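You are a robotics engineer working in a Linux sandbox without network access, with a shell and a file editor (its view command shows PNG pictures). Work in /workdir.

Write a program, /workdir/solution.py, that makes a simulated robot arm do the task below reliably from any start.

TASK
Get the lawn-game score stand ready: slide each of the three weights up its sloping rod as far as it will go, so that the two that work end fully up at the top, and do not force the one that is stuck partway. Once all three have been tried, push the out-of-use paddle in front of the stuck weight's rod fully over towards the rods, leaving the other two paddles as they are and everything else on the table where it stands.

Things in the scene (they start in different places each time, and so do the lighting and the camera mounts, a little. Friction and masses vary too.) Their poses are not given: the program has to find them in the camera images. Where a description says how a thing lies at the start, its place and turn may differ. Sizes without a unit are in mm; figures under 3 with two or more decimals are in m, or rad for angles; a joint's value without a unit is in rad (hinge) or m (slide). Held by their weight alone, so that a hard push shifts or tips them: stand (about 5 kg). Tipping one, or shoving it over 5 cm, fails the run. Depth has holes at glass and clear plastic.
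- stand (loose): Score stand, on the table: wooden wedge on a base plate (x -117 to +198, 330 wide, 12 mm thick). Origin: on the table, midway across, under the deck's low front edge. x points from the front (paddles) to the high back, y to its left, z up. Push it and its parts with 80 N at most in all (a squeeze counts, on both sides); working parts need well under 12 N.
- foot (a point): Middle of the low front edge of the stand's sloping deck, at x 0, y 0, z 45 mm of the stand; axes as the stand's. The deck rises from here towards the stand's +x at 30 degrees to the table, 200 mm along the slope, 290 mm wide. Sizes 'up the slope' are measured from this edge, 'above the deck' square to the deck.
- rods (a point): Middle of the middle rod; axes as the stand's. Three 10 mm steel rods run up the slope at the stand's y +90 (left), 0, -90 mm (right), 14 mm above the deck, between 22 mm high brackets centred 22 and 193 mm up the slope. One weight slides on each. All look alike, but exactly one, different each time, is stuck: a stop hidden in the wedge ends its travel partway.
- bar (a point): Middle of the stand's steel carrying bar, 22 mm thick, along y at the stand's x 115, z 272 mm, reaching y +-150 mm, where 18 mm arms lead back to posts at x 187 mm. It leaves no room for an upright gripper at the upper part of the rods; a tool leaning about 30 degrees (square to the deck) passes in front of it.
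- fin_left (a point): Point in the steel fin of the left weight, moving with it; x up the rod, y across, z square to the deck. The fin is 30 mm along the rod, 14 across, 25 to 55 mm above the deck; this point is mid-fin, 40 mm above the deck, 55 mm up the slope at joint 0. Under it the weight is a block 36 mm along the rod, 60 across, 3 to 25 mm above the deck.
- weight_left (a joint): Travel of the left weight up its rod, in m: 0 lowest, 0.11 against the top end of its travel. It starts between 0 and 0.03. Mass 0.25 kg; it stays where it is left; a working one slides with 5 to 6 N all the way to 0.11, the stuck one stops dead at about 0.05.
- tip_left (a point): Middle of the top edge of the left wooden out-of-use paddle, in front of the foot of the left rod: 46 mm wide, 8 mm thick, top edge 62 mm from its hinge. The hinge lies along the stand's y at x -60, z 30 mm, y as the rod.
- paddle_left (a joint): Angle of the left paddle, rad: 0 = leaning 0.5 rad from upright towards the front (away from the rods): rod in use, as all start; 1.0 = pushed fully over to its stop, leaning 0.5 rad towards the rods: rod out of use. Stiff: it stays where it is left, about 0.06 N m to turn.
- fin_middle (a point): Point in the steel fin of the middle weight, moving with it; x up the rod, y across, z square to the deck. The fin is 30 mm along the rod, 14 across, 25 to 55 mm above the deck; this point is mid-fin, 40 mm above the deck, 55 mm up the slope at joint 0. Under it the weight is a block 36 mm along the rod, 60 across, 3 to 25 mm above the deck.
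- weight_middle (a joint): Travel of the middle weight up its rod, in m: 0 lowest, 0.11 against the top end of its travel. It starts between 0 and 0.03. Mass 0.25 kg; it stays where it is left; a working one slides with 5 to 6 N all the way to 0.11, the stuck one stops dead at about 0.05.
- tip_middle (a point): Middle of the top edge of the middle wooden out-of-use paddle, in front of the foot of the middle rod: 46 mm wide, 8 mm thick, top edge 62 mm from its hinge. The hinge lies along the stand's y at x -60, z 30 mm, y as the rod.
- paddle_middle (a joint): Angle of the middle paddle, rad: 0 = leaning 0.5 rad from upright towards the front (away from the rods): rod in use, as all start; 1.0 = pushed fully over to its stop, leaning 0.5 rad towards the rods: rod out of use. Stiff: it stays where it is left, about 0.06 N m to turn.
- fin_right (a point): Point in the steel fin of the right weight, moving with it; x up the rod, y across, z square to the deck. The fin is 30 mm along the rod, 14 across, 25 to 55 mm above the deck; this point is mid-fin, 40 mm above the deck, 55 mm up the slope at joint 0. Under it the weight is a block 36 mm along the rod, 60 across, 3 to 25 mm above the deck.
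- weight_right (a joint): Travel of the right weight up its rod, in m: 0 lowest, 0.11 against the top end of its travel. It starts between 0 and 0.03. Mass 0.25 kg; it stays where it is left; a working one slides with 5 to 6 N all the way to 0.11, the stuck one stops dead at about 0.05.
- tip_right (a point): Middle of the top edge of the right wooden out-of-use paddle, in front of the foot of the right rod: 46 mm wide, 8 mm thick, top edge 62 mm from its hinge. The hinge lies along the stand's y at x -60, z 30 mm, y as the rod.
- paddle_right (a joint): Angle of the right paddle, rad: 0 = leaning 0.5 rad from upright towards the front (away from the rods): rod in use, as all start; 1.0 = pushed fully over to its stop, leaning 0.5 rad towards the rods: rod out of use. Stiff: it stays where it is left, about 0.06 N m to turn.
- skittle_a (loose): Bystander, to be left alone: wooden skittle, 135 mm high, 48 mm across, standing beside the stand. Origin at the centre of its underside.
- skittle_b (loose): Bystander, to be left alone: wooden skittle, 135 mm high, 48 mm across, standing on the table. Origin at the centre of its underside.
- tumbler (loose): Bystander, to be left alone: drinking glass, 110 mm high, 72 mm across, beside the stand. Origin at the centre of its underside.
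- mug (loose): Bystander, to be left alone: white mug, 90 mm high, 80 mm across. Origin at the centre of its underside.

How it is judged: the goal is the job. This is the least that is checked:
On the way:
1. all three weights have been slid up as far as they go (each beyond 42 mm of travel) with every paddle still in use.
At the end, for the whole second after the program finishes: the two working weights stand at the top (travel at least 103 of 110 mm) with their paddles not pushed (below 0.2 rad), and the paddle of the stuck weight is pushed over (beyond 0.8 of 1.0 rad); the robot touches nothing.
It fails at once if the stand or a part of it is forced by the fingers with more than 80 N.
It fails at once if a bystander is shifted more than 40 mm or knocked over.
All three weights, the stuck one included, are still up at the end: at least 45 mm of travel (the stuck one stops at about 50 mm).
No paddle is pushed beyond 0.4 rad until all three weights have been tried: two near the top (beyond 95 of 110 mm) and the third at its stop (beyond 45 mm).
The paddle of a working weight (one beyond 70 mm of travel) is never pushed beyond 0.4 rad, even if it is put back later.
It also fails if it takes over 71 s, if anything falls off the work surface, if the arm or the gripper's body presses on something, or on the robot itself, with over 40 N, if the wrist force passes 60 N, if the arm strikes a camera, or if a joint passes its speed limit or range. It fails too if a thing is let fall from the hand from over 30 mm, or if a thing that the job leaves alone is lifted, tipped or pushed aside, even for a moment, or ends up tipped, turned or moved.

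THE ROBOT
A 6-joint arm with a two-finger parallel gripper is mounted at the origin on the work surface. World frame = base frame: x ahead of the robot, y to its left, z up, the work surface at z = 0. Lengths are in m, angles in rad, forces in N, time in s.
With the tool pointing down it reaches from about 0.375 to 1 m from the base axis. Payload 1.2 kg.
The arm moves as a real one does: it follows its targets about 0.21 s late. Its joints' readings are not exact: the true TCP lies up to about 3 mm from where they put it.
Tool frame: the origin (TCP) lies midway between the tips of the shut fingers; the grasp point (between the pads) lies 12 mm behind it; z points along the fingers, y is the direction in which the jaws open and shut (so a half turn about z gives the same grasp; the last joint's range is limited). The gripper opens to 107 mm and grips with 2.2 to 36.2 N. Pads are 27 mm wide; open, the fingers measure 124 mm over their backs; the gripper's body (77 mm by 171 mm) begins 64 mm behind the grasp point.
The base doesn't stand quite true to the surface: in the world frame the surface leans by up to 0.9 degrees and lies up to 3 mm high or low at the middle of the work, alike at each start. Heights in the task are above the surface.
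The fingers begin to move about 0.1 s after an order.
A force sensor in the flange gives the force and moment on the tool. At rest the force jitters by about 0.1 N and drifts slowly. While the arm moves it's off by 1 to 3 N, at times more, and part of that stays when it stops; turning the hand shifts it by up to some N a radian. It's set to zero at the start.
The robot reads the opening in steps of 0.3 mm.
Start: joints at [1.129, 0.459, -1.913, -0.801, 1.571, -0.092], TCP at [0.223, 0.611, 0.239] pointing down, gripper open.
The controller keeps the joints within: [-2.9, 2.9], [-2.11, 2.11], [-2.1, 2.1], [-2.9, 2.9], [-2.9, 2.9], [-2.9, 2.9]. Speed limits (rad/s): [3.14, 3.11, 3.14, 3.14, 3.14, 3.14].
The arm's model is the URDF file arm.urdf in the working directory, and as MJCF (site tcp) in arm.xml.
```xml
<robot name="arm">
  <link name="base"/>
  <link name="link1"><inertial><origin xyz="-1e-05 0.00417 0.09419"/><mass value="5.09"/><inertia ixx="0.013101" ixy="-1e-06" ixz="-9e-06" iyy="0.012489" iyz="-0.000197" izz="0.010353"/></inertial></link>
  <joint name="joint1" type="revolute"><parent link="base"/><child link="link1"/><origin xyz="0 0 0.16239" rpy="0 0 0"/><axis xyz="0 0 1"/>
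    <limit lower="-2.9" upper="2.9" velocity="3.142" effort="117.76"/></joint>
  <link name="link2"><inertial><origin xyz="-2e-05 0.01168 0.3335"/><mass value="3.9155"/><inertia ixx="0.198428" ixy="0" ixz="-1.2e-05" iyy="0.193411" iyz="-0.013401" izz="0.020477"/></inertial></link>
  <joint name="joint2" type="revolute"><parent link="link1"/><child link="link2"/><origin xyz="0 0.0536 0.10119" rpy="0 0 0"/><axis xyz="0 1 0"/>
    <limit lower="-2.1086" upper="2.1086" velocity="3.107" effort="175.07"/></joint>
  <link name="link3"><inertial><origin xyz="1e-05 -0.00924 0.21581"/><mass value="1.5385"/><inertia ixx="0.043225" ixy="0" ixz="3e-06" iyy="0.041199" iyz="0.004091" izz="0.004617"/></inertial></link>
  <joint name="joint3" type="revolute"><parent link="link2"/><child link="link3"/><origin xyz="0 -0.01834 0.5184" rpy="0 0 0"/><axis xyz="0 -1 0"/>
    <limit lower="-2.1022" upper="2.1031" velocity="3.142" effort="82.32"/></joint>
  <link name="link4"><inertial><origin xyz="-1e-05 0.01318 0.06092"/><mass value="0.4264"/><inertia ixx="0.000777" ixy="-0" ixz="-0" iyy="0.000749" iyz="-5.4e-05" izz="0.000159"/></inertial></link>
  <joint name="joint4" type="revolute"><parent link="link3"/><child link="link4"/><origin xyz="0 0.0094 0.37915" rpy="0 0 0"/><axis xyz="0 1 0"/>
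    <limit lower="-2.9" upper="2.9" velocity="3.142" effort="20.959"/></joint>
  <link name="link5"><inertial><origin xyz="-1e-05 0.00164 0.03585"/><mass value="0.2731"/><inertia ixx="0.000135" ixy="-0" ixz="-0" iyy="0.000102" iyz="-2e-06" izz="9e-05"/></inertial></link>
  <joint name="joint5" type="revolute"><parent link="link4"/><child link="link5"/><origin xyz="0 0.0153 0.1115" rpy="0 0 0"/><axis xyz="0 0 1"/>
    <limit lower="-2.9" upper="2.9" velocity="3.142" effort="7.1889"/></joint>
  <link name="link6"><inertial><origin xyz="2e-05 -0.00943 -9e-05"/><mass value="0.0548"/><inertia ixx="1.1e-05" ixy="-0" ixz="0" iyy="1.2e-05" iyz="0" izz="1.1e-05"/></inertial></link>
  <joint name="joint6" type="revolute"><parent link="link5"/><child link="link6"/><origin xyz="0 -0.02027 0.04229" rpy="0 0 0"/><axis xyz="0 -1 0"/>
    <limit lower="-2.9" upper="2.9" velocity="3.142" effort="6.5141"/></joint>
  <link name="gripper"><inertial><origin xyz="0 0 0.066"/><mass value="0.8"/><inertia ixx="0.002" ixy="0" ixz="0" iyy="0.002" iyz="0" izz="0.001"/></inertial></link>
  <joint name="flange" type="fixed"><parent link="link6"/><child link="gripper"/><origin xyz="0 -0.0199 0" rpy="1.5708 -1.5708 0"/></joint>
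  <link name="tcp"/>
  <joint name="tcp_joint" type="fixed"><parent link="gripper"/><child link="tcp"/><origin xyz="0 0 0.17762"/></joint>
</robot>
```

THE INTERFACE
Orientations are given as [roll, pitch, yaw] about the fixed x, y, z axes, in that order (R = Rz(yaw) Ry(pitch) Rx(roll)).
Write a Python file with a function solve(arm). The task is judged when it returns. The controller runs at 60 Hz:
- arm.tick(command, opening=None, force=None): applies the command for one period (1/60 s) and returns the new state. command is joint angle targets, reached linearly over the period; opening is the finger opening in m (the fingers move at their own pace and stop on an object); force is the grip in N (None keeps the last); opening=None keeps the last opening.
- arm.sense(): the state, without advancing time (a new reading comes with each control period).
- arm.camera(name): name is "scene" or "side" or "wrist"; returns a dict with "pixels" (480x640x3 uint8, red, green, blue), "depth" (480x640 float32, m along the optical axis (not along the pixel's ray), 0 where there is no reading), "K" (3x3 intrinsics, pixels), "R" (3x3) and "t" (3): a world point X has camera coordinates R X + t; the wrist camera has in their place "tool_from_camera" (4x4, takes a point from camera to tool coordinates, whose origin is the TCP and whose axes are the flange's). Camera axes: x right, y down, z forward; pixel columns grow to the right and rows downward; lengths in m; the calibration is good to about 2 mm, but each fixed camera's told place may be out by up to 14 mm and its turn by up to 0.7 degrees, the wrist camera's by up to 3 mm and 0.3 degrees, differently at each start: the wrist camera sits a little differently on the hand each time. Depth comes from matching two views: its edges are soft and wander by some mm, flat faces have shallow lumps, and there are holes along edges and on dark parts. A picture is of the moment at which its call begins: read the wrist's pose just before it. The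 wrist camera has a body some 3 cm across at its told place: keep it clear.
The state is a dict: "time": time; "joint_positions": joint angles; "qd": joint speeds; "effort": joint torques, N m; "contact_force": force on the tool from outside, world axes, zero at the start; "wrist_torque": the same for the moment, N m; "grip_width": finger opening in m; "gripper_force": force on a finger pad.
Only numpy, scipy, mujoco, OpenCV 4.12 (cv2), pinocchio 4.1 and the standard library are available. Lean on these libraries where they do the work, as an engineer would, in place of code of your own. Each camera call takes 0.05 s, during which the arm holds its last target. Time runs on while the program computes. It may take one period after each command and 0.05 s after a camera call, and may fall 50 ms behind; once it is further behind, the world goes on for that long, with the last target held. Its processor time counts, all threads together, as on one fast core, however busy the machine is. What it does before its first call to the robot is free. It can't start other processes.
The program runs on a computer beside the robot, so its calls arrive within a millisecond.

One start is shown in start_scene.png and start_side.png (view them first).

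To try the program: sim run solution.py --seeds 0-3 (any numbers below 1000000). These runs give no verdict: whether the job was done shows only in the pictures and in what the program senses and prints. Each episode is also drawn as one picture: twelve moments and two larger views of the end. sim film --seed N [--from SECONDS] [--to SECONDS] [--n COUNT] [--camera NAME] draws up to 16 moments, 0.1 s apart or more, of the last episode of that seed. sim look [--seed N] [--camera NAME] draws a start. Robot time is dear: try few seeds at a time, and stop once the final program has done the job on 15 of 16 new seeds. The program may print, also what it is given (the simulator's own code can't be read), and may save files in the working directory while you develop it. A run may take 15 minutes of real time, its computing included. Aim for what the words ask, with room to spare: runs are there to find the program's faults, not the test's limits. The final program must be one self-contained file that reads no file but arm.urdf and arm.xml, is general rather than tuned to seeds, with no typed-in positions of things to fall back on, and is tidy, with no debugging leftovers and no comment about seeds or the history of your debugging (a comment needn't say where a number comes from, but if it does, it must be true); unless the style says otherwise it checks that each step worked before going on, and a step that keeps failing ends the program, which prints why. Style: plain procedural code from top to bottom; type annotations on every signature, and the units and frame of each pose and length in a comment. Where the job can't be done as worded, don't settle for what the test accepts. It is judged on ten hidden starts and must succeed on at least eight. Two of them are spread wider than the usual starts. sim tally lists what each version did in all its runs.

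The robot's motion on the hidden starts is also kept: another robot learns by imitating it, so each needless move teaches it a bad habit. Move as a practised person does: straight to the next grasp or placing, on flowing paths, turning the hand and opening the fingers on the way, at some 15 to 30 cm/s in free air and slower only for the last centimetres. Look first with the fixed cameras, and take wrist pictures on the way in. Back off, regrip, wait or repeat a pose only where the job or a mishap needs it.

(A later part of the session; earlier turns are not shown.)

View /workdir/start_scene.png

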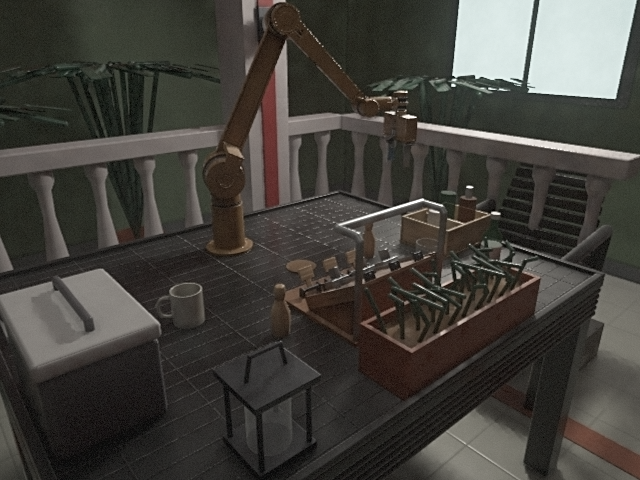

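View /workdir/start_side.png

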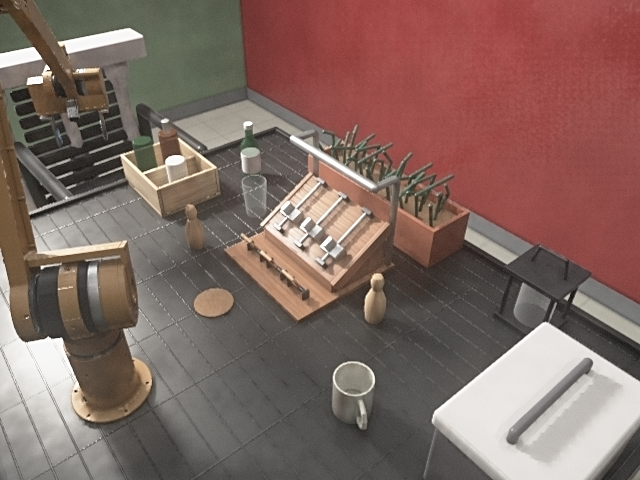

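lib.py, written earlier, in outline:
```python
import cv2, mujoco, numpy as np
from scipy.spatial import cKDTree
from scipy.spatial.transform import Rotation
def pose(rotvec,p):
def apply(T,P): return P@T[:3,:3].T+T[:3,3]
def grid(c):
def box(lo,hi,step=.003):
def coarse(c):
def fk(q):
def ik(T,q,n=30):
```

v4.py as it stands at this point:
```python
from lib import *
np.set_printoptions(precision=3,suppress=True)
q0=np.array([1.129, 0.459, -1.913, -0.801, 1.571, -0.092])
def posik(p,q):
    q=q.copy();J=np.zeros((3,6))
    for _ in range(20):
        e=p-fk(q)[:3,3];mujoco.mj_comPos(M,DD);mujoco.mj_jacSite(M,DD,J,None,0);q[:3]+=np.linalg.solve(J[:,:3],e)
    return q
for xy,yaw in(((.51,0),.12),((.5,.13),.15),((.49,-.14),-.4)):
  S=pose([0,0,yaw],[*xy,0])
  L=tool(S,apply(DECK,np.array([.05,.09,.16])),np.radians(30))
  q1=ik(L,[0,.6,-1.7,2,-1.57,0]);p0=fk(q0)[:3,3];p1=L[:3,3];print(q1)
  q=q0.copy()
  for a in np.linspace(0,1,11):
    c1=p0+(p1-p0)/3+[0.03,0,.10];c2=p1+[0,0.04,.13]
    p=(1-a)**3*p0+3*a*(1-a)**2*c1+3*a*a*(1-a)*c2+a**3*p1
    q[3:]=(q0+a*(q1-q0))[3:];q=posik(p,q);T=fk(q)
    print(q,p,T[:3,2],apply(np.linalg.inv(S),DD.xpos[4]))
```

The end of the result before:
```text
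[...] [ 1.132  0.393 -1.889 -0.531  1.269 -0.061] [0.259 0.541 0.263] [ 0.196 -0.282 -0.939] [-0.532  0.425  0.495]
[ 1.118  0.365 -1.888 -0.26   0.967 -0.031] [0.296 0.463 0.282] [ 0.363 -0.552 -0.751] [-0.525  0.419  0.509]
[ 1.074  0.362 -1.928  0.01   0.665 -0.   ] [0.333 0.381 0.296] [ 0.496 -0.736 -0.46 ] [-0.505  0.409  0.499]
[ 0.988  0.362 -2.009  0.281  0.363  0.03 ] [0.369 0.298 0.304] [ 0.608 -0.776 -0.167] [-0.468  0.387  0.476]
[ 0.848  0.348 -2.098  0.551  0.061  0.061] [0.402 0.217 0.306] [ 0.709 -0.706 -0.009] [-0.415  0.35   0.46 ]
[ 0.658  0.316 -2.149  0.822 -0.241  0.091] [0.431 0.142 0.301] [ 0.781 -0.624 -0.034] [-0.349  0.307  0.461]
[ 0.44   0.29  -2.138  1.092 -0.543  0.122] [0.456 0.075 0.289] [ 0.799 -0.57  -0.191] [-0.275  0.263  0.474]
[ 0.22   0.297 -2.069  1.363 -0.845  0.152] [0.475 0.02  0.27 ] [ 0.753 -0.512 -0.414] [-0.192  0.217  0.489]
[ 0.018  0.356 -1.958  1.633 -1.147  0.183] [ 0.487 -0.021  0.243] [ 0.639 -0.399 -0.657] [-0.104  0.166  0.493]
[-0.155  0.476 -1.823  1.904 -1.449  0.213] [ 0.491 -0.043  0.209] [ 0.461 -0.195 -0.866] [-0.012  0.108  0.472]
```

```bash
cd /workdir; cat > v4.py <<'E'
from lib import *
from scipy.optimize import least_squares
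np.set_printoptions(precision=3,suppress=True)
q0=np.array([1.129, 0.459, -1.913, -0.801, 1.571, -0.092])
cases=[]
for xy,yaw in(((.51,0),.12),((.5,.15),.25),((.49,-.14),-.4),((.47,0),0),((.56,0),0)):
  S=pose([0,0,yaw],[*xy,0])
  L=tool(S,apply(DECK,np.array([.05,.09,.16])),np.radians(30))
  cases.append((S,ik(L,[0,.6,-1.7,2,-1.57,0])))
A=np.linspace(0,1,21)[:,None]
def path(b,q1): return q0+(q1-q0)*A+np.r_[b,0]*4*A*(1-A)
def res(b):
    r=[]
    for S,q1 in cases:
        Q=path(b,q1);P=np.array([fk(q)[:3,3] for q in Q])
        r+=[np.diff(P,2,axis=0).ravel()*30,np.diff(P,axis=0).ravel()*10,np.minimum(Q[:,2]+2.04,0)*20,np.minimum(P[:,2]-(.2+.3*A[:,0]*(1-A[:,0])),0)*20,np.diff(Q,axis=0).ravel()*1.5]
    return np.concatenate(r)
b=least_squares(res,np.zeros(5)).x;print(b)
for S,q1 in cases:
    Q=path(b,q1);P=np.array([fk(q)[:3,3] for q in Q]);print('len',np.linalg.norm(np.diff(P,axis=0),axis=1).sum(),np.linalg.norm(P[0]-P[-1]))
    for q in Q[::2]:
        T=fk(q);print(q,apply(np.linalg.inv(S),T[:3,3]),T[:3,2])
E
python3 v4.py
```

```text
[ 0.318 -0.114 -0.099  0.011  0.021]
len 0.7196678304982693 0.5788676100528262
[ 1.129  0.459 -1.913 -0.801  1.571 -0.092] [-0.212  0.641  0.238] [-0. -0. -1.]
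[ 1.134  0.415 -1.948 -0.531  1.26  -0.09 ] [-0.199  0.542  0.228] [ 0.173 -0.352 -0.92 ]
[ 1.113  0.38  -1.974 -0.262  0.947 -0.089] [-0.174  0.449  0.247] [ 0.345 -0.621 -0.704]
[ 1.067  0.354 -1.993  0.006  0.633 -0.087] [-0.139  0.374  0.284] [ 0.505 -0.754 -0.42 ]
[ 0.996  0.338 -2.004  0.273  0.317 -0.085] [-0.097  0.322  0.322] [ 0.651 -0.743 -0.157]
[ 0.899  0.33  -2.006  0.54  -0.    -0.083] [-0.053  0.287  0.343] [ 0.783 -0.622  0.   ]
[ 0.777  0.331 -2.001  0.806 -0.32  -0.082] [-0.011  0.257  0.338] [ 0.89  -0.457  0.001]
[ 0.629  0.342 -1.989  1.07  -0.641 -0.08 ] [0.017 0.222 0.309] [ 0.939 -0.308 -0.153]
[ 0.456  0.362 -1.968  1.334 -0.963 -0.078] [0.022 0.177 0.265] [ 0.89  -0.199 -0.41 ]
[ 0.258  0.391 -1.939  1.597 -1.288 -0.077] [0.001 0.13  0.225] [ 0.728 -0.097 -0.679]
[ 0.034  0.429 -1.902  1.859 -1.614 -0.075] [-0.037  0.09   0.209] [ 0.496  0.06  -0.866]
len 0.6051777133867379 0.44221000036574
[ 1.129  0.459 -1.913 -0.801  1.571 -0.092] [-0.155  0.515  0.238] [-0. -0. -1.]
[ 1.169  0.42  -1.939 -0.527  1.271 -0.071] [-0.17   0.432  0.227] [ 0.175 -0.342 -0.923]
[ 1.184  0.389 -1.958 -0.254  0.97  -0.05 ] [-0.167  0.352  0.245] [ 0.369 -0.594 -0.715]
[ 1.173  0.368 -1.968  0.018  0.666 -0.029] [-0.147  0.289  0.281] [ 0.556 -0.707 -0.438]
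[ 1.137  0.356 -1.971  0.289  0.361 -0.008] [-0.115  0.25   0.318] [ 0.72  -0.671 -0.178]
[ 1.075  0.353 -1.965  0.559  0.055  0.013] [-0.076  0.228  0.341] [ 0.853 -0.522 -0.014]
[ 0.988  0.359 -1.952  0.829 -0.253  0.034] [-0.038  0.215  0.339] [ 0.946 -0.324  0.   ]
[ 0.875  0.374 -1.931  1.097 -0.563  0.054] [-0.008  0.196  0.313] [ 0.98  -0.146 -0.138]
[ 0.737  0.399 -1.902  1.365 -0.875  0.075] [0.003 0.166 0.272] [ 0.923 -0.028 -0.384]
[ 0.574  0.432 -1.865  1.632 -1.188  0.096] [-0.008  0.128  0.231] [ 0.752  0.042 -0.657]
[ 0.385  0.475 -1.82   1.898 -1.503  0.117] [-0.037  0.09   0.209] [ 0.484  0.124 -0.866]
len 0.8269230304285458 0.7072940388616099
[ 1.129  0.459 -1.913 -0.801  1.571 -0.092] [-0.539  0.587  0.238] [-0. -0. -1.]
[ 1.115  0.42  -1.94  -0.527  1.277 -0.061] [-0.471  0.51   0.227] [ 0.151 -0.35  -0.924]
[ 1.076  0.389 -1.958 -0.253  0.98  -0.031] [-0.396  0.44   0.244] [ 0.292 -0.63  -0.719]
[ 1.011  0.368 -1.969  0.019  0.683 -0.   ] [-0.323  0.386  0.278] [ 0.42  -0.79  -0.446]
[ 0.921  0.356 -1.972  0.291  0.383  0.03 ] [-0.254  0.351  0.315] [ 0.542 -0.819 -0.187]
[ 0.805  0.353 -1.967  0.562  0.082  0.061] [-0.188  0.329  0.338] [ 0.663 -0.748 -0.021]
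[ 0.664  0.36  -1.954  0.832 -0.221  0.091] [-0.125  0.309  0.338] [ 0.774 -0.634 -0.001]
[ 0.497  0.375 -1.933  1.101 -0.525  0.122] [-0.071  0.276  0.314] [ 0.838 -0.53  -0.133]
[ 0.305  0.399 -1.904  1.369 -0.832  0.152] [-0.035  0.225  0.273] [ 0.81  -0.451 -0.374]
[ 0.088  0.433 -1.867  1.637 -1.14   0.183] [-0.024  0.159  0.233] [ 0.67  -0.361 -0.649]
[-0.155  0.476 -1.823  1.904 -1.449  0.213] [-0.037  0.09   0.209] [ 0.461 -0.195 -0.866]
len 0.6998074316383422 0.5625920467125031
[ 1.129  0.459 -1.913 -0.801  1.571 -0.092] [-0.248  0.611  0.238] [-0. -0. -1.]
[ 1.14   0.411 -1.954 -0.534  1.269 -0.075] [-0.228  0.514  0.228] [ 0.167 -0.348 -0.923]
[ 1.125  0.372 -1.987 -0.268  0.965 -0.058] [-0.197  0.423  0.245] [ 0.337 -0.615 -0.713]
[ 1.085  0.343 -2.013 -0.002  0.66  -0.041] [-0.157  0.352  0.281] [ 0.497 -0.751 -0.435]
[ 1.019  0.322 -2.03   0.262  0.353 -0.023] [-0.113  0.304  0.317] [ 0.643 -0.746 -0.174]
[ 0.928  0.311 -2.04   0.526  0.044 -0.006] [-0.069  0.273  0.34 ] [ 0.774 -0.633 -0.012]
[ 0.812  0.309 -2.041  0.788 -0.266  0.011] [-0.027  0.249  0.337] [ 0.881 -0.473  0.001]
[ 0.67   0.316 -2.035  1.05  -0.579  0.028] [0.003 0.218 0.311] [ 0.934 -0.328 -0.14 ]
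[ 0.502  0.332 -2.021  1.311 -0.892  0.045] [0.012 0.177 0.269] [ 0.894 -0.225 -0.388]
[ 0.31   0.357 -1.999  1.571 -1.208  0.062] [-0.003  0.131  0.229] [ 0.738 -0.137 -0.661]
[ 0.092  0.391 -1.969  1.831 -1.525  0.079] [-0.037  0.09   0.209] [ 0.5    0.    -0.866]
len 0.7346435833936285 0.6021180597999832
[ 1.129  0.459 -1.913 -0.801  1.571 -0.092] [-0.338  0.611  0.238] [-0. -0. -1.]
[ 1.138  0.424 -1.93  -0.523  1.268 -0.077] [-0.313  0.522  0.228] [ 0.167 -0.348 -0.922]
[ 1.121  0.399 -1.94  -0.246  0.963 -0.061] [-0.277  0.439  0.246] [ 0.336 -0.616 -0.712]
[ 1.079  0.382 -1.941  0.03   0.657 -0.046] [-0.232  0.375  0.283] [ 0.495 -0.753 -0.433]
[ 1.011  0.375 -1.935  0.305  0.349 -0.03 ] [-0.181  0.333  0.32 ] [ 0.64  -0.749 -0.172]
[ 0.918  0.377 -1.92   0.579  0.039 -0.015] [-0.127  0.307  0.343] [ 0.771 -0.637 -0.01 ]
[ 0.8    0.388 -1.898  0.852 -0.272  0.001] [-0.075  0.284  0.341] [ 0.878 -0.478  0.001]
[ 0.656  0.408 -1.868  1.125 -0.585  0.016] [-0.033  0.252  0.314] [ 0.932 -0.335 -0.142]
[ 0.487  0.437 -1.83   1.397 -0.9    0.031] [-0.011  0.205  0.272] [ 0.891 -0.232 -0.39 ]
[ 0.292  0.475 -1.784  1.667 -1.217  0.047] [-0.014  0.148  0.231] [ 0.735 -0.141 -0.663]
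[ 0.072  0.522 -1.73   1.937 -1.535  0.062] [-0.037  0.09   0.209] [ 0.5   -0.    -0.866]
```

```bash
cd /workdir; cat > e1.py <<E
$(cat lib.py)
import pickle,time
def solve(arm):
    s=arm.sense();q0=s['joint_positions'];side=arm.camera('side');S,_=coarse(side);S[2,3]=0
    L=tool(S,apply(DECK,np.array([.04,.08,.15])),SLOPE);q1=ik(L,[0,.6,-1.7,2,-1.57,0])
    log=[];pics=[]
    n=220
    for i in range(1,n+1):
        t=i/n;a=t*t*(3-2*t);q=q0+(q1-q0)*a+np.array([.3,-.12,-.1,0,0,0])*4*a*(1-a)
        s=arm.tick(q,opening=0,force=20);log.append((q,s))
        if i in(200,220): pics.append((arm.sense(),arm.camera('wrist')))
    for i in range(60): s=arm.tick(q);log.append((q,s))
    pics.append((arm.sense(),arm.camera('wrist')))
    pickle.dump(dict(S=S,log=log,pics=pics,side=arm.camera('side'),scene=arm.camera('scene'),side0=side),open(f'data/e{time.time_ns()}.pkl','wb'))
E
sim run e1.py --seeds 1-3; ls . pics
cat > v5.py <<'E'
from lib import *
import pickle,glob
import matplotlib; matplotlib.use('Agg'); import matplotlib.pyplot as plt
E
python3 v5.py
```

```text
seed 1: ran (6.27 s)
  peaks (forces smoothed over 0.04 s; joint_speed as a share of its limit): {'wrist_N': 0.35, 'joint_speed': 0.42}
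  printed:
    [  81  121 1228] 483 slope 28.5 w 0.288 [ 0.511 -0.001 -0.009] 6.9 [-0.006 -0.017 -0.006]
seed 2: ran (6.27 s)
  peaks (forces smoothed over 0.04 s; joint_speed as a share of its limit): {'wrist_N': 0.38, 'joint_speed': 0.4}
  printed:
    [  30   55 1376] 530 slope 30.1 w 0.297 [ 0.523 -0.044  0.004] -5.4 [ 0.009 -0.009 -0.001]
seed 3: ran (6.27 s)
  peaks (forces smoothed over 0.04 s; joint_speed as a share of its limit): {'wrist_N': 0.37, 'joint_speed': 0.4}
  printed:
    [ 120  172 1063] 355 slope 28.7 w 0.291 [ 0.537  0.029 -0.009] -2.1 [ 0.003 -0.026 -0.01 ]
seed 1 drawn, picture: /workdir/pics/film_11_1.png
seed 2 drawn, picture: /workdir/pics/film_11_2.png
seed 3 drawn, picture: /workdir/pics/film_11_3.png
3 run
.:
a.png
arm.urdf
arm.xml
b.png
data
e1.py
grab.py
lib.py
pics
start_scene.png
start_side.png
v.py
v2.py
v3.py
v4.py

pics:
film_11_1.png
film_11_2.png
film_11_3.png
Traceback (most recent call last):
  File "/workdir/v5.py", line 3, in <module>
    import matplotlib; matplotlib.use('Agg'); import matplotlib.pyplot as plt
    ^^^^^^^^^^^^^^^^^
ModuleNotFoundError: No module named 'matplotlib'
```

```bash
cd /workdir; cat > v5.py <<'E'
from lib import *
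import pickle,glob
np.set_printoptions(precision=4,suppress=True,linewidth=160)
D=[pickle.load(open(f,'rb')) for f in sorted(glob.glob('data/e*.pkl'))]
def col(d,lo,hi):
    c=cv2.applyColorMap(np.clip((d-lo)/(hi-lo)*255,0,255).astype(np.uint8),cv2.COLORMAP_TURBO);c[d==0]=0;return c
d=D[0]
cv2.imwrite('a.png',np.vstack([np.hstack([c['pixels'][...,::-1] for s,c in d['pics']]),np.hstack([col(c['depth'],.1,.45) for s,c in d['pics']]),np.hstack([d['side']['pixels'][...,::-1],d['scene']['pixels'][...,::-1],D[1]['pics'][2][1]['pixels'][...,::-1]])]))
for q,s in d['log'][:30:2]+d['log'][100:104]+d['log'][195::4]: print(round(s['time'],3),q-s['joint_positions'],s['qd'][3].round(3),s['contact_force'],round(s['grip_width'],4))
E
python3 v5.py
```

View /workdir/a.png

View /workdir/pics/film_11_1.png

```text
0.067 [ 0.     -0.     -0.      0.0002 -0.0001 -0.    ] -0.0 [-0.0189 -0.0586  0.0231] 0.1069
0.1 [ 0.0001 -0.0002 -0.0001  0.0015 -0.0016  0.0001] -0.0 [-0.0958 -0.0123 -0.0581] 0.1069
0.133 [ 0.0003 -0.0007 -0.0004  0.0041 -0.0046  0.0004] -0.001 [-0.0787 -0.0426 -0.0547] 0.1069
0.167 [ 0.0006 -0.0012 -0.0009  0.008  -0.0089  0.0007] 0.001 [-0.163   0.0387 -0.0199] 0.106
0.2 [ 0.001  -0.002  -0.0014  0.0127 -0.014   0.0012] 0.025 [-0.0136 -0.0597  0.5324] 0.1022
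0.233 [ 0.0015 -0.003  -0.002   0.0178 -0.0198  0.0017] 0.051 [-0.0581  0.3072 -0.189 ] 0.0969
0.267 [ 0.002  -0.0042 -0.0028  0.0233 -0.0261  0.0024] 0.072 [-0.3025  0.5633 -0.0024] 0.0905
0.3 [ 0.0025 -0.0054 -0.0035  0.0292 -0.0328  0.0029] 0.098 [-0.2949  0.5512 -0.5421] 0.0841
0.333 [ 0.0029 -0.0066 -0.0039  0.0353 -0.0398  0.0034] 0.128 [-0.4127  0.2819  0.1443] 0.0771
0.367 [ 0.0033 -0.0076 -0.0046  0.0415 -0.047   0.0039] 0.156 [-0.3254  0.5497 -0.7085] 0.0704
0.4 [ 0.0035 -0.0086 -0.005   0.0478 -0.0542  0.0045] 0.187 [-0.1944  0.381  -0.2582] 0.0634
0.433 [ 0.0038 -0.0094 -0.0055  0.0542 -0.0615  0.0051] 0.22 [-0.3546  0.7101 -0.4984] 0.0564
0.467 [ 0.0039 -0.0101 -0.0061  0.0606 -0.0687  0.0056] 0.252 [-0.3471 -0.5631 -0.0992] 0.0493
0.5 [ 0.0039 -0.0108 -0.0065  0.0668 -0.0758  0.0062] 0.282 [-0.7023 -0.6807  0.1122] 0.0423
0.533 [ 0.0039 -0.0114 -0.007   0.0731 -0.083   0.0067] 0.316 [-0.2467 -0.0689  0.1108] 0.0353
1.733 [-0.0579 -0.0038  0.0025  0.2103 -0.2391  0.0191] 1.054 [ 1.31   -0.8983  0.0358] 0.0006
1.75 [-0.0593 -0.0033  0.003   0.2109 -0.2397  0.0193] 1.057 [ 0.1902 -0.8315 -0.0851] 0.0006
1.767 [-0.0607 -0.0028  0.0036  0.2115 -0.2403  0.0193] 1.061 [-0.3279 -0.4746 -0.0047] 0.0006
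1.783 [-0.062  -0.0023  0.0041  0.2121 -0.241   0.0193] 1.065 [-0.2299  0.0095 -1.3828] 0.0006
3.317 [-0.0821  0.0207  0.0199  0.108  -0.1223  0.0099] 0.595 [-0.8027 -1.3049 -0.7209] 0.0006
3.383 [-0.0744  0.019   0.0183  0.0965 -0.1092  0.0088] 0.538 [-2.2754 -1.0627 -1.1056] 0.0006
3.5 [-0.0501  0.0132  0.0128  0.0648 -0.0735  0.006 ] 0.36 [-1.8915 -1.0109 -0.9641] 0.0006
3.567 [-0.0465  0.0124  0.012   0.0595 -0.067   0.0055] 0.33 [-2.3883  0.0125 -0.3877] 0.0006
3.633 [-0.0409  0.0113  0.0106  0.0513 -0.0577  0.0047] 0.295 [-1.2893 -0.6351 -1.2798] 0.0006
3.7 [-0.0328  0.0094  0.0087  0.0408 -0.0459  0.0038] 0.253 [-1.4604 -0.2412 -0.9058] 0.0006
3.767 [-0.0228  0.0068  0.0062  0.0282 -0.0318  0.0026] 0.198 [-1.2228 -0.1369 -0.3546] 0.0006
3.883 [-0.0089  0.0028  0.0027  0.0114 -0.0127  0.0011] 0.094 [-1.6778 -0.1396 -0.8153] 0.0006
3.95 [-0.0051  0.0017  0.0016  0.0065 -0.0071  0.0006] 0.058 [-1.3863 -0.1469 -0.7718] 0.0006
4.017 [-0.0031  0.001   0.001   0.0036 -0.0039  0.0004] 0.031 [-1.3166 -0.1494 -0.8015] 0.0006
4.083 [-0.002   0.0008  0.0006  0.002  -0.0021  0.0002] 0.02 [-1.8594 -0.0365 -0.6796] 0.0006
4.15 [-0.0014  0.0006  0.0004  0.0011 -0.0011  0.0001] 0.008 [-1.567  -0.194  -0.7887] 0.0006
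4.217 [-0.0011  0.0004  0.0002  0.0006 -0.0006  0.    ] 0.007 [-1.5446 -0.0633 -0.7368] 0.0006
4.283 [-0.0007  0.0004  0.0001  0.0003 -0.0002  0.    ] 0.002 [-1.8515  0.1379 -0.559 ] 0.0006
4.35 [-0.0005  0.0002  0.0001  0.0002 -0.0001  0.    ] 0.001 [-2.0497 -0.1405 -0.8432] 0.0006
4.417 [-0.0004  0.0002  0.0001  0.0001 -0.     -0.    ] 0.003 [-1.8924 -0.1829 -0.6492] 0.0006
4.483 [-0.0003  0.0001  0.0001  0.     -0.     -0.    ] 0.001 [-1.8982 -0.0715 -0.5295] 0.0006
4.55 [-0.0002  0.0001  0.      0.0001  0.      0.    ] 0.004 [-1.8831 -0.1552 -0.538 ] 0.0006
4.617 [-0.0001  0.      0.      0.      0.     -0.    ] 0.0 [-1.9683 -0.2887 -0.5943] 0.0006
4.683 [-0.  0.  0.  0. -0. -0.] -0.003 [-1.7947 -0.0203 -0.525 ] 0.0006
4.75 [-0.  0.  0.  0.  0.  0.] -0.001 [-1.8148 -0.2518 -0.4603] 0.0006
4.817 [-0.0001  0.     -0.      0.0001  0.0001  0.0001] -0.002 [-2.041  -0.0559 -0.4993] 0.0006
```

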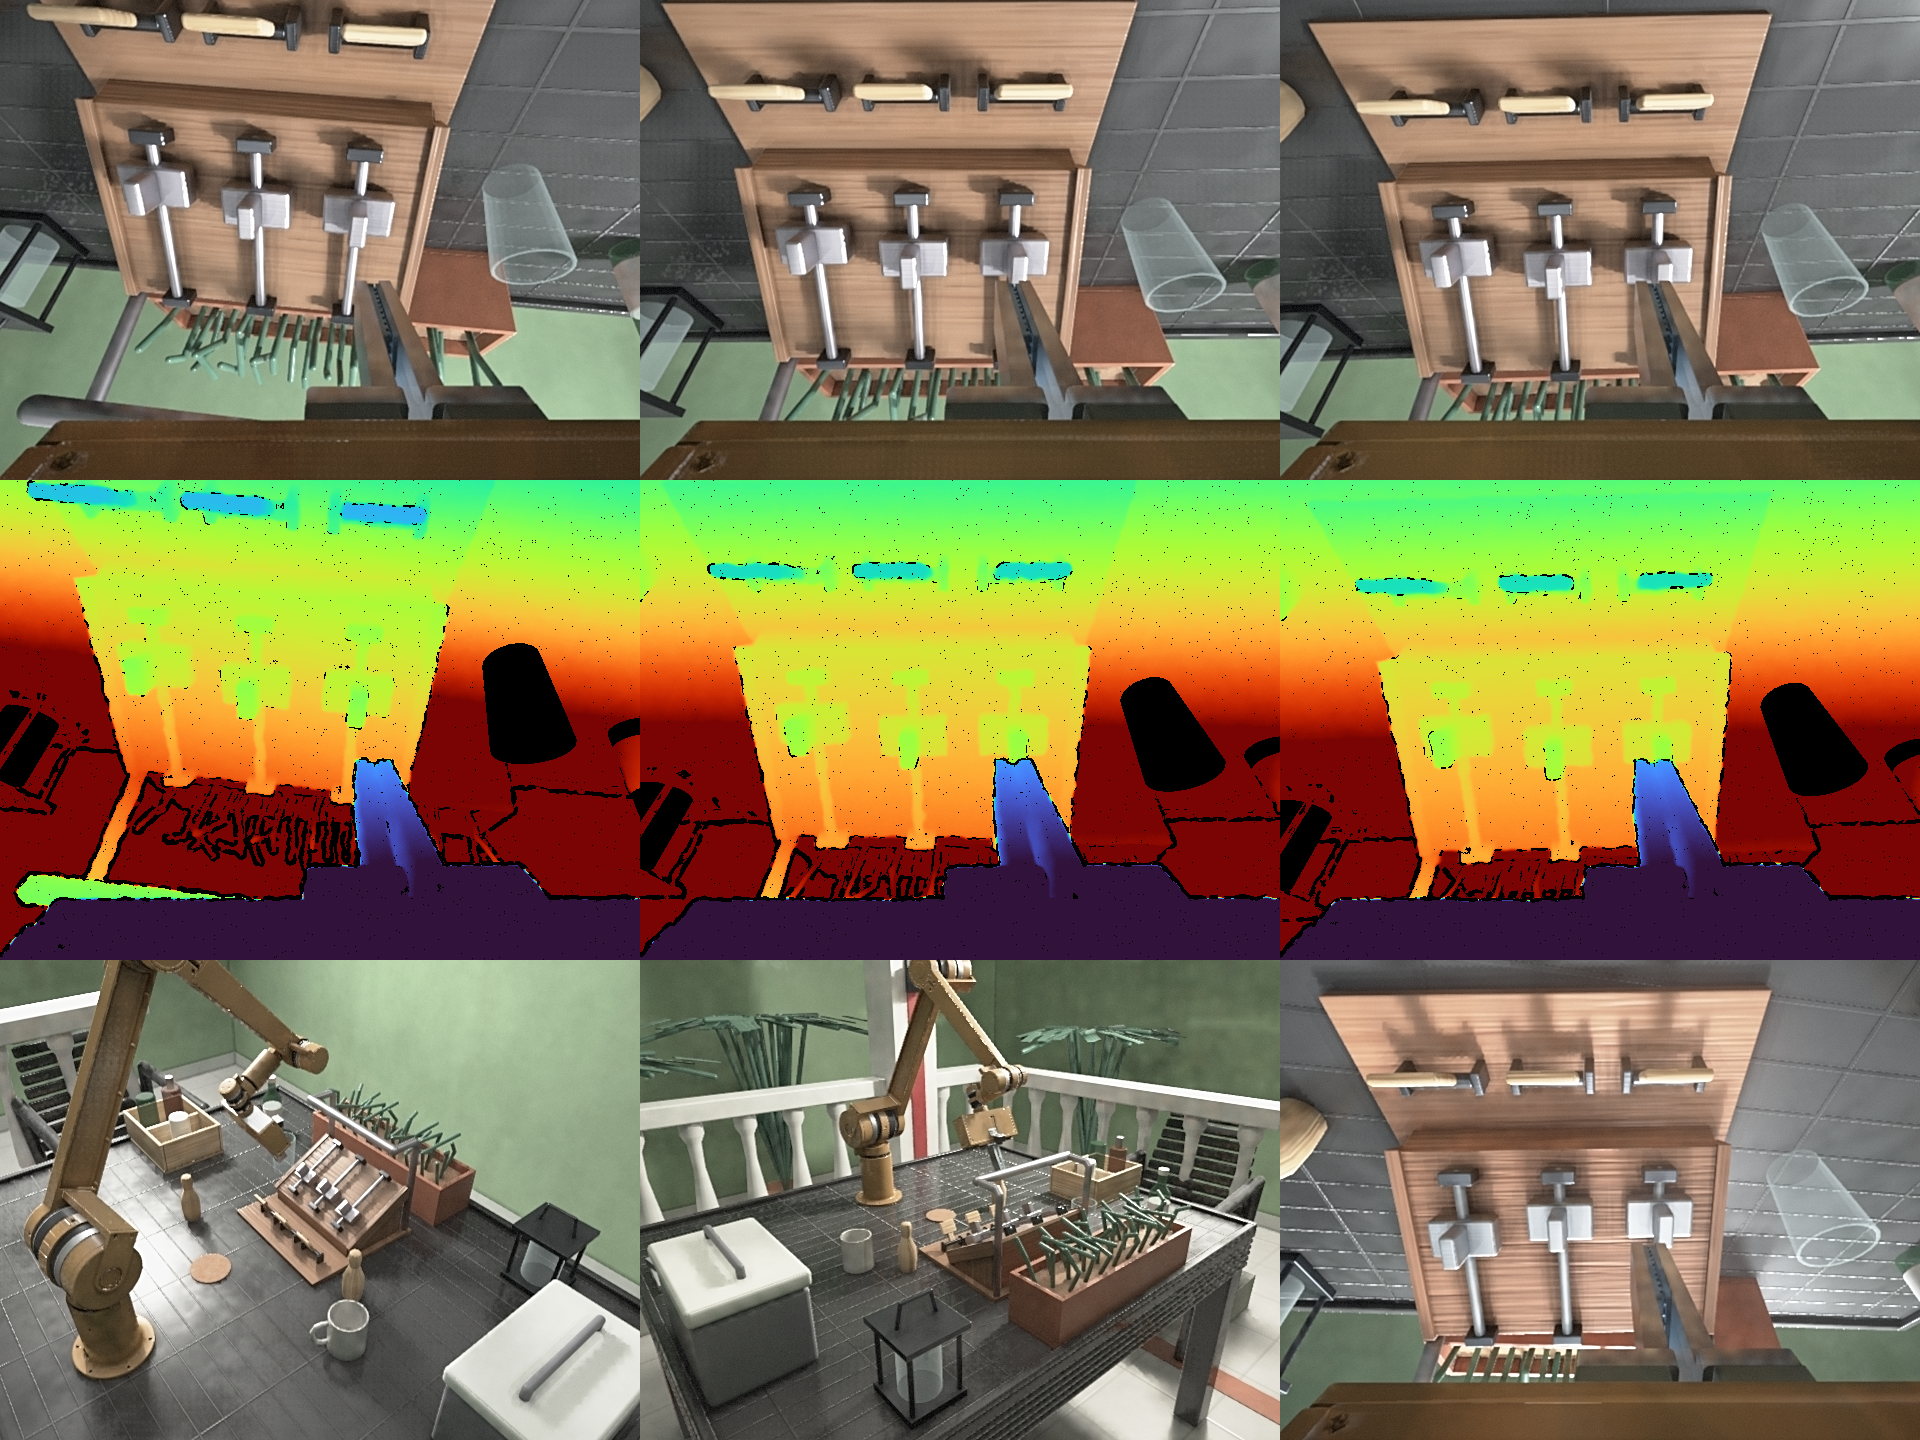

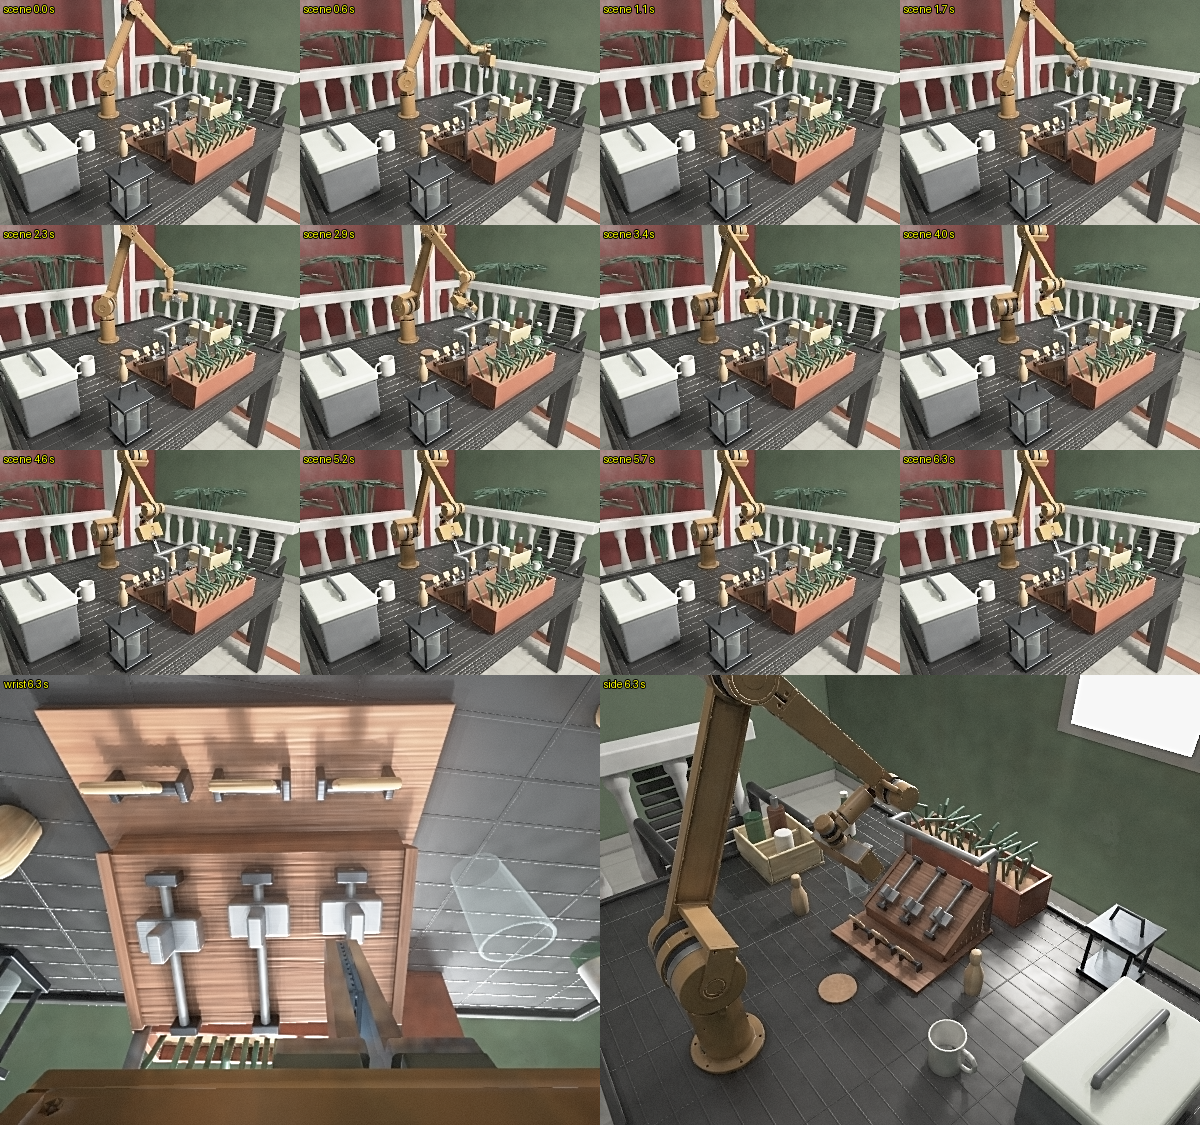

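```bash
cd /workdir; cat > v6.py <<'E'
from lib import *
import pickle,glob,time
np.set_printoptions(precision=4,suppress=True,linewidth=160)
D=[pickle.load(open(f,'rb')) for f in sorted(glob.glob('data/e*.pkl'))]
inv=np.linalg.inv
def refine(W,S):
    for tol in(.025,.015,.008,.004,.003,.003):
        P=apply(inv(S),W);Q=apply(inv(DECK),P)
        deck=(abs(Q[:,0]-.1)<.09)&(abs(Q[:,1])<.13)&(abs(Q[:,2])<tol)
        plate=(abs(P[:,0]+.06)<.048)&(abs(P[:,1])<.15)&(abs(P[:,2]-.012)<tol)
        N=np.vstack([np.tile(DECK[:3,2],(deck.sum(),1)),np.tile([0,0,1],(plate.sum(),1))])
        X=np.vstack([P[deck],P[plate]]);r=np.r_[Q[deck,2],P[plate,2]-.012]
        x=np.linalg.lstsq(np.c_[np.cross(X,N),N[:,0],N[:,2]],r,rcond=None)[0]
        S=S@pose(x[:3],[x[3],0,x[4]])
    Q=apply(inv(S@DECK),W);k=(abs(Q[:,0]-.08)<.06)&(abs(Q[:,1])<.15)&(abs(Q[:,2]-.055)<.006)
    dy=np.angle(np.exp(2j*np.pi*Q[k,1]/.09).sum())*.09/2/np.pi
    S=S@pose([0,0,0],[0,dy,0])
    print('n',deck.sum(),plate.sum(),'rms',r.std().round(4),'dy',dy.round(4),S[:3,3],np.degrees(Rotation.from_matrix(S[:3,:3]).as_euler('xyz')))
    return S
rows=[]
for d in D:
    row=[];print(d['S'][:3,3])
    for s,c in d['pics']:
        t=time.time();T=fk(s['joint_positions'])@c['tool_from_camera'];G=grid(c)
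        W=G[::3,::3].reshape(-1,3);W=apply(T,W[np.isfinite(W[:,0])]);S=refine(W,d['S']);t=time.time()-t
        W=G.reshape(-1,3);W=apply(T,W[np.isfinite(W[:,0])]);Q=apply(inv(S@DECK),W);P=apply(inv(S),W)
        for y in LANES:
            k=(abs(Q[:,0]-.1)<.09)&(abs(Q[:,1]-y)<.02)&(abs(Q[:,2]-.055)<.006)
            k2=(abs(P[:,0]+.06)<.05)&(abs(P[:,1]-y)<.04)&(abs(P[:,2]-.085)<.008)
            print('    fin',np.percentile(Q[k,0],[3,97]),np.percentile(Q[k,1]-y,[3,97]),np.median(Q[k,2]).round(4),'pad',np.median(P[k2],0)-[0,y,0] if k2.any() else 0,round(t,3))
        im=np.zeros((400,640,3),np.uint8)
        u=((Q[:,1]+.2)*1000).astype(int);v=((Q[:,0]+.17)*1000).astype(int);k=(u>=0)&(u<400)&(v>=0)&(v<400)&(Q[:,2]<.1)
        im[v[k],u[k]]=cv2.applyColorMap(np.clip((Q[k,2]+.01)*3500,0,255).astype(np.uint8),cv2.COLORMAP_TURBO)[:,0]
        k=(abs(abs(P[:,1])-.045)>.04)&(abs(P[:,1])<.1);u=(P[:,2]*1000).astype(int)+420;v=((P[:,0]+.17)*1000).astype(int);k&=(u<640)&(u>400)&(v>=0)&(v<400);im[v[k],u[k]]=255
        row.append(im)
    rows.append(np.hstack(row))
cv2.imwrite('a.png',np.vstack(rows))
# fingers in the tool frame
for d in D:
  c=d['pics'][2][1];W=grid(c).reshape(-1,3);F=apply(c['tool_from_camera'],W[np.isfinite(W[:,0])])
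  for z in(0.002,0,-.004,-.01,-.02,-.03,-.05):
    k=(abs(F[:,2]-z)<.001)&(abs(F[:,0])<.04)&(abs(F[:,1])<.04)
    if k.any():print(z,np.percentile(F[k,0],[5,50,95]),np.percentile(F[k,1],[2,98]))
E
python3 v6.py
```

View /workdir/a.png

```text
[0.5372 0.029  0.    ]
n 3106 2073 rms 0.0008 dy 0.0131 [ 0.5362  0.0429 -0.0025] [-0.8797 -0.2912 -1.2488]
    fin [0.0598 0.0876] [-0.007   0.0049] 0.0545 pad [-0.0893 -0.0005  0.0842] 0.022
    fin [0.0612 0.0879] [-0.0069  0.0059] 0.0544 pad [-0.0894  0.0011  0.0841] 0.022
    fin [0.0492 0.0755] [-0.0074  0.0053] 0.0544 pad [-0.0894  0.0029  0.0839] 0.022
n 3017 4008 rms 0.0008 dy 0.0126 [ 0.5363  0.0423 -0.0026] [-0.8832 -0.2908 -1.2897]
    fin [0.0604 0.0826] [-0.0074  0.0048] 0.0548 pad [-0.0891 -0.0011  0.0839] 0.021
    fin [0.061  0.0887] [-0.0066  0.0057] 0.0544 pad [-0.0892  0.0005  0.084 ] 0.021
    fin [0.0499 0.077 ] [-0.007   0.0061] 0.0544 pad [-0.0889  0.0027  0.084 ] 0.021
n 2974 3802 rms 0.0008 dy 0.0125 [ 0.5364  0.0423 -0.0026] [-0.8823 -0.288  -1.2977]
    fin [0.0605 0.0759] [-0.0073  0.0049] 0.0543 pad [-0.089  -0.0038  0.084 ] 0.018
    fin [0.061  0.0893] [-0.0057  0.0055] 0.0545 pad [-0.0891 -0.0007  0.0842] 0.018
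    fin [0.0496 0.0758] [-0.0066  0.0061] 0.0544 pad [-0.0888  0.0025  0.0838] 0.018
[ 0.5106 -0.0005  0.    ]
n 3067 2581 rms 0.0008 dy 0.0159 [ 0.5152  0.0165 -0.0003] [-0.891  -0.1213  7.2399]
    fin [0.0461 0.0732] [-0.0074  0.0045] 0.0545 pad [-0.0891 -0.0014  0.0839] 0.013
    fin [0.0479 0.0745] [-0.0065  0.0065] 0.0543 pad [-0.089   0.0005  0.0838] 0.013
    fin [0.0629 0.0887] [-0.006   0.0061] 0.0538 pad [-0.0888  0.0038  0.0837] 0.013
n 2874 3750 rms 0.0008 dy 0.0148 [ 0.5156  0.0155 -0.0007] [-0.9237 -0.1858  7.3681]
    fin [0.046  0.0734] [-0.0071  0.0048] 0.0543 pad [-0.0893 -0.0002  0.0836] 0.013
    fin [0.0477 0.0752] [-0.0063  0.0061] 0.0544 pad [-0.089   0.0002  0.0838] 0.013
    fin [0.0631 0.0885] [-0.0057  0.0065] 0.054 pad [-0.0891  0.0027  0.0834] 0.013
n 2821 3570 rms 0.0008 dy 0.0148 [ 0.516   0.0156 -0.0008] [-0.8901 -0.2271  7.222 ]
    fin [0.0448 0.07  ] [-0.0074  0.005 ] 0.0543 pad [-0.09   -0.0022  0.0834] 0.017
    fin [0.0474 0.074 ] [-0.0062  0.0055] 0.0546 pad [-0.0895  0.0001  0.0839] 0.017
    fin [0.063  0.0889] [-0.0061  0.007 ] 0.0542 pad [-0.0893  0.002   0.0836] 0.017
[ 0.5229 -0.0442  0.    ]
n 3256 2024 rms 0.0008 dy -0.0066 [ 0.5182 -0.0502  0.0001] [-0.6093 -0.2047 -4.0886]
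    fin [0.06   0.0873] [-0.0072  0.0039] 0.0542 pad [-0.0888 -0.0013  0.0838] 0.012
    fin [0.0517 0.0778] [-0.0073  0.0061] 0.0542 pad [-0.0888  0.0007  0.0837] 0.012
    fin [0.0462 0.0722] [-0.0069  0.0061] 0.0535 pad [-0.0878  0.0062  0.0836] 0.012
n 3037 4168 rms 0.0008 dy -0.0078 [ 0.5181 -0.0514 -0.0001] [-0.6069 -0.2159 -4.1098]
    fin [0.0602 0.0865] [-0.0072  0.0048] 0.0542 pad [-0.0888 -0.0019  0.0837] 0.013
    fin [0.0527 0.0791] [-0.0064  0.0061] 0.0542 pad [-0.0886  0.0003  0.0837] 0.013
    fin [0.0466 0.0719] [-0.0064  0.0063] 0.054 pad [-0.0886  0.0025  0.0837] 0.013
n 3034 3947 rms 0.0008 dy -0.0078 [ 0.5183 -0.0515 -0.0001] [-0.6472 -0.2472 -4.0682]
    fin [0.0599 0.0913] [-0.0078  0.0043] 0.0543 pad [-0.0889 -0.0021  0.0836] 0.013
    fin [0.0515 0.0785] [-0.0065  0.0057] 0.0542 pad [-0.0887  0.0006  0.0839] 0.013
    fin [0.0468 0.0715] [-0.0069  0.0066] 0.054 pad [-0.0887  0.0029  0.0833] 0.013
0.002 [-0.0285  0.0041  0.0106] [-0.0071  0.0207]
0 [-0.0077  0.0086  0.0112] [-0.0073  0.0192]
-0.004 [-0.0012  0.0117  0.0126] [-0.0078  0.0099]
-0.01 [-0.0071  0.0119  0.0131] [-0.0081  0.0104]
-0.02 [-0.0128  0.0118  0.0131] [-0.0088  0.0115]
-0.03 [-0.0055  0.0122  0.0131] [-0.0088  0.0109]
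-0.05 [-0.0026  0.0113  0.013 ] [-0.0096  0.0108]
0.002 [0.0044 0.0086 0.0099] [-0.0091  0.0086]
0 [0.0009 0.0087 0.0103] [-0.0096  0.0106]
-0.004 [-0.0182  0.0108  0.0117] [-0.0099  0.012 ]
-0.01 [-0.0179  0.011   0.0122] [-0.01    0.0062]
-0.02 [-0.0001  0.0111  0.0121] [-0.0105  0.0089]
-0.03 [-0.0055  0.0113  0.0122] [-0.011  0.012]
-0.05 [-0.0062  0.0105  0.012 ] [-0.0114  0.0076]
0.002 [-0.0246  0.0038  0.0093] [-0.0074  0.0232]
0 [-0.013   0.0093  0.0098] [-0.0072  0.0167]
-0.004 [0.0014 0.01   0.0109] [-0.008  0.015]
-0.01 [-0.0101  0.0098  0.0108] [-0.0081  0.0117]
-0.02 [-0.0057  0.0099  0.0111] [-0.0084  0.0112]
-0.03 [-0.0065  0.0101  0.0109] [-0.0088  0.0092]
-0.05 [-0.0056  0.0092  0.0111] [-0.0093  0.0101]
```

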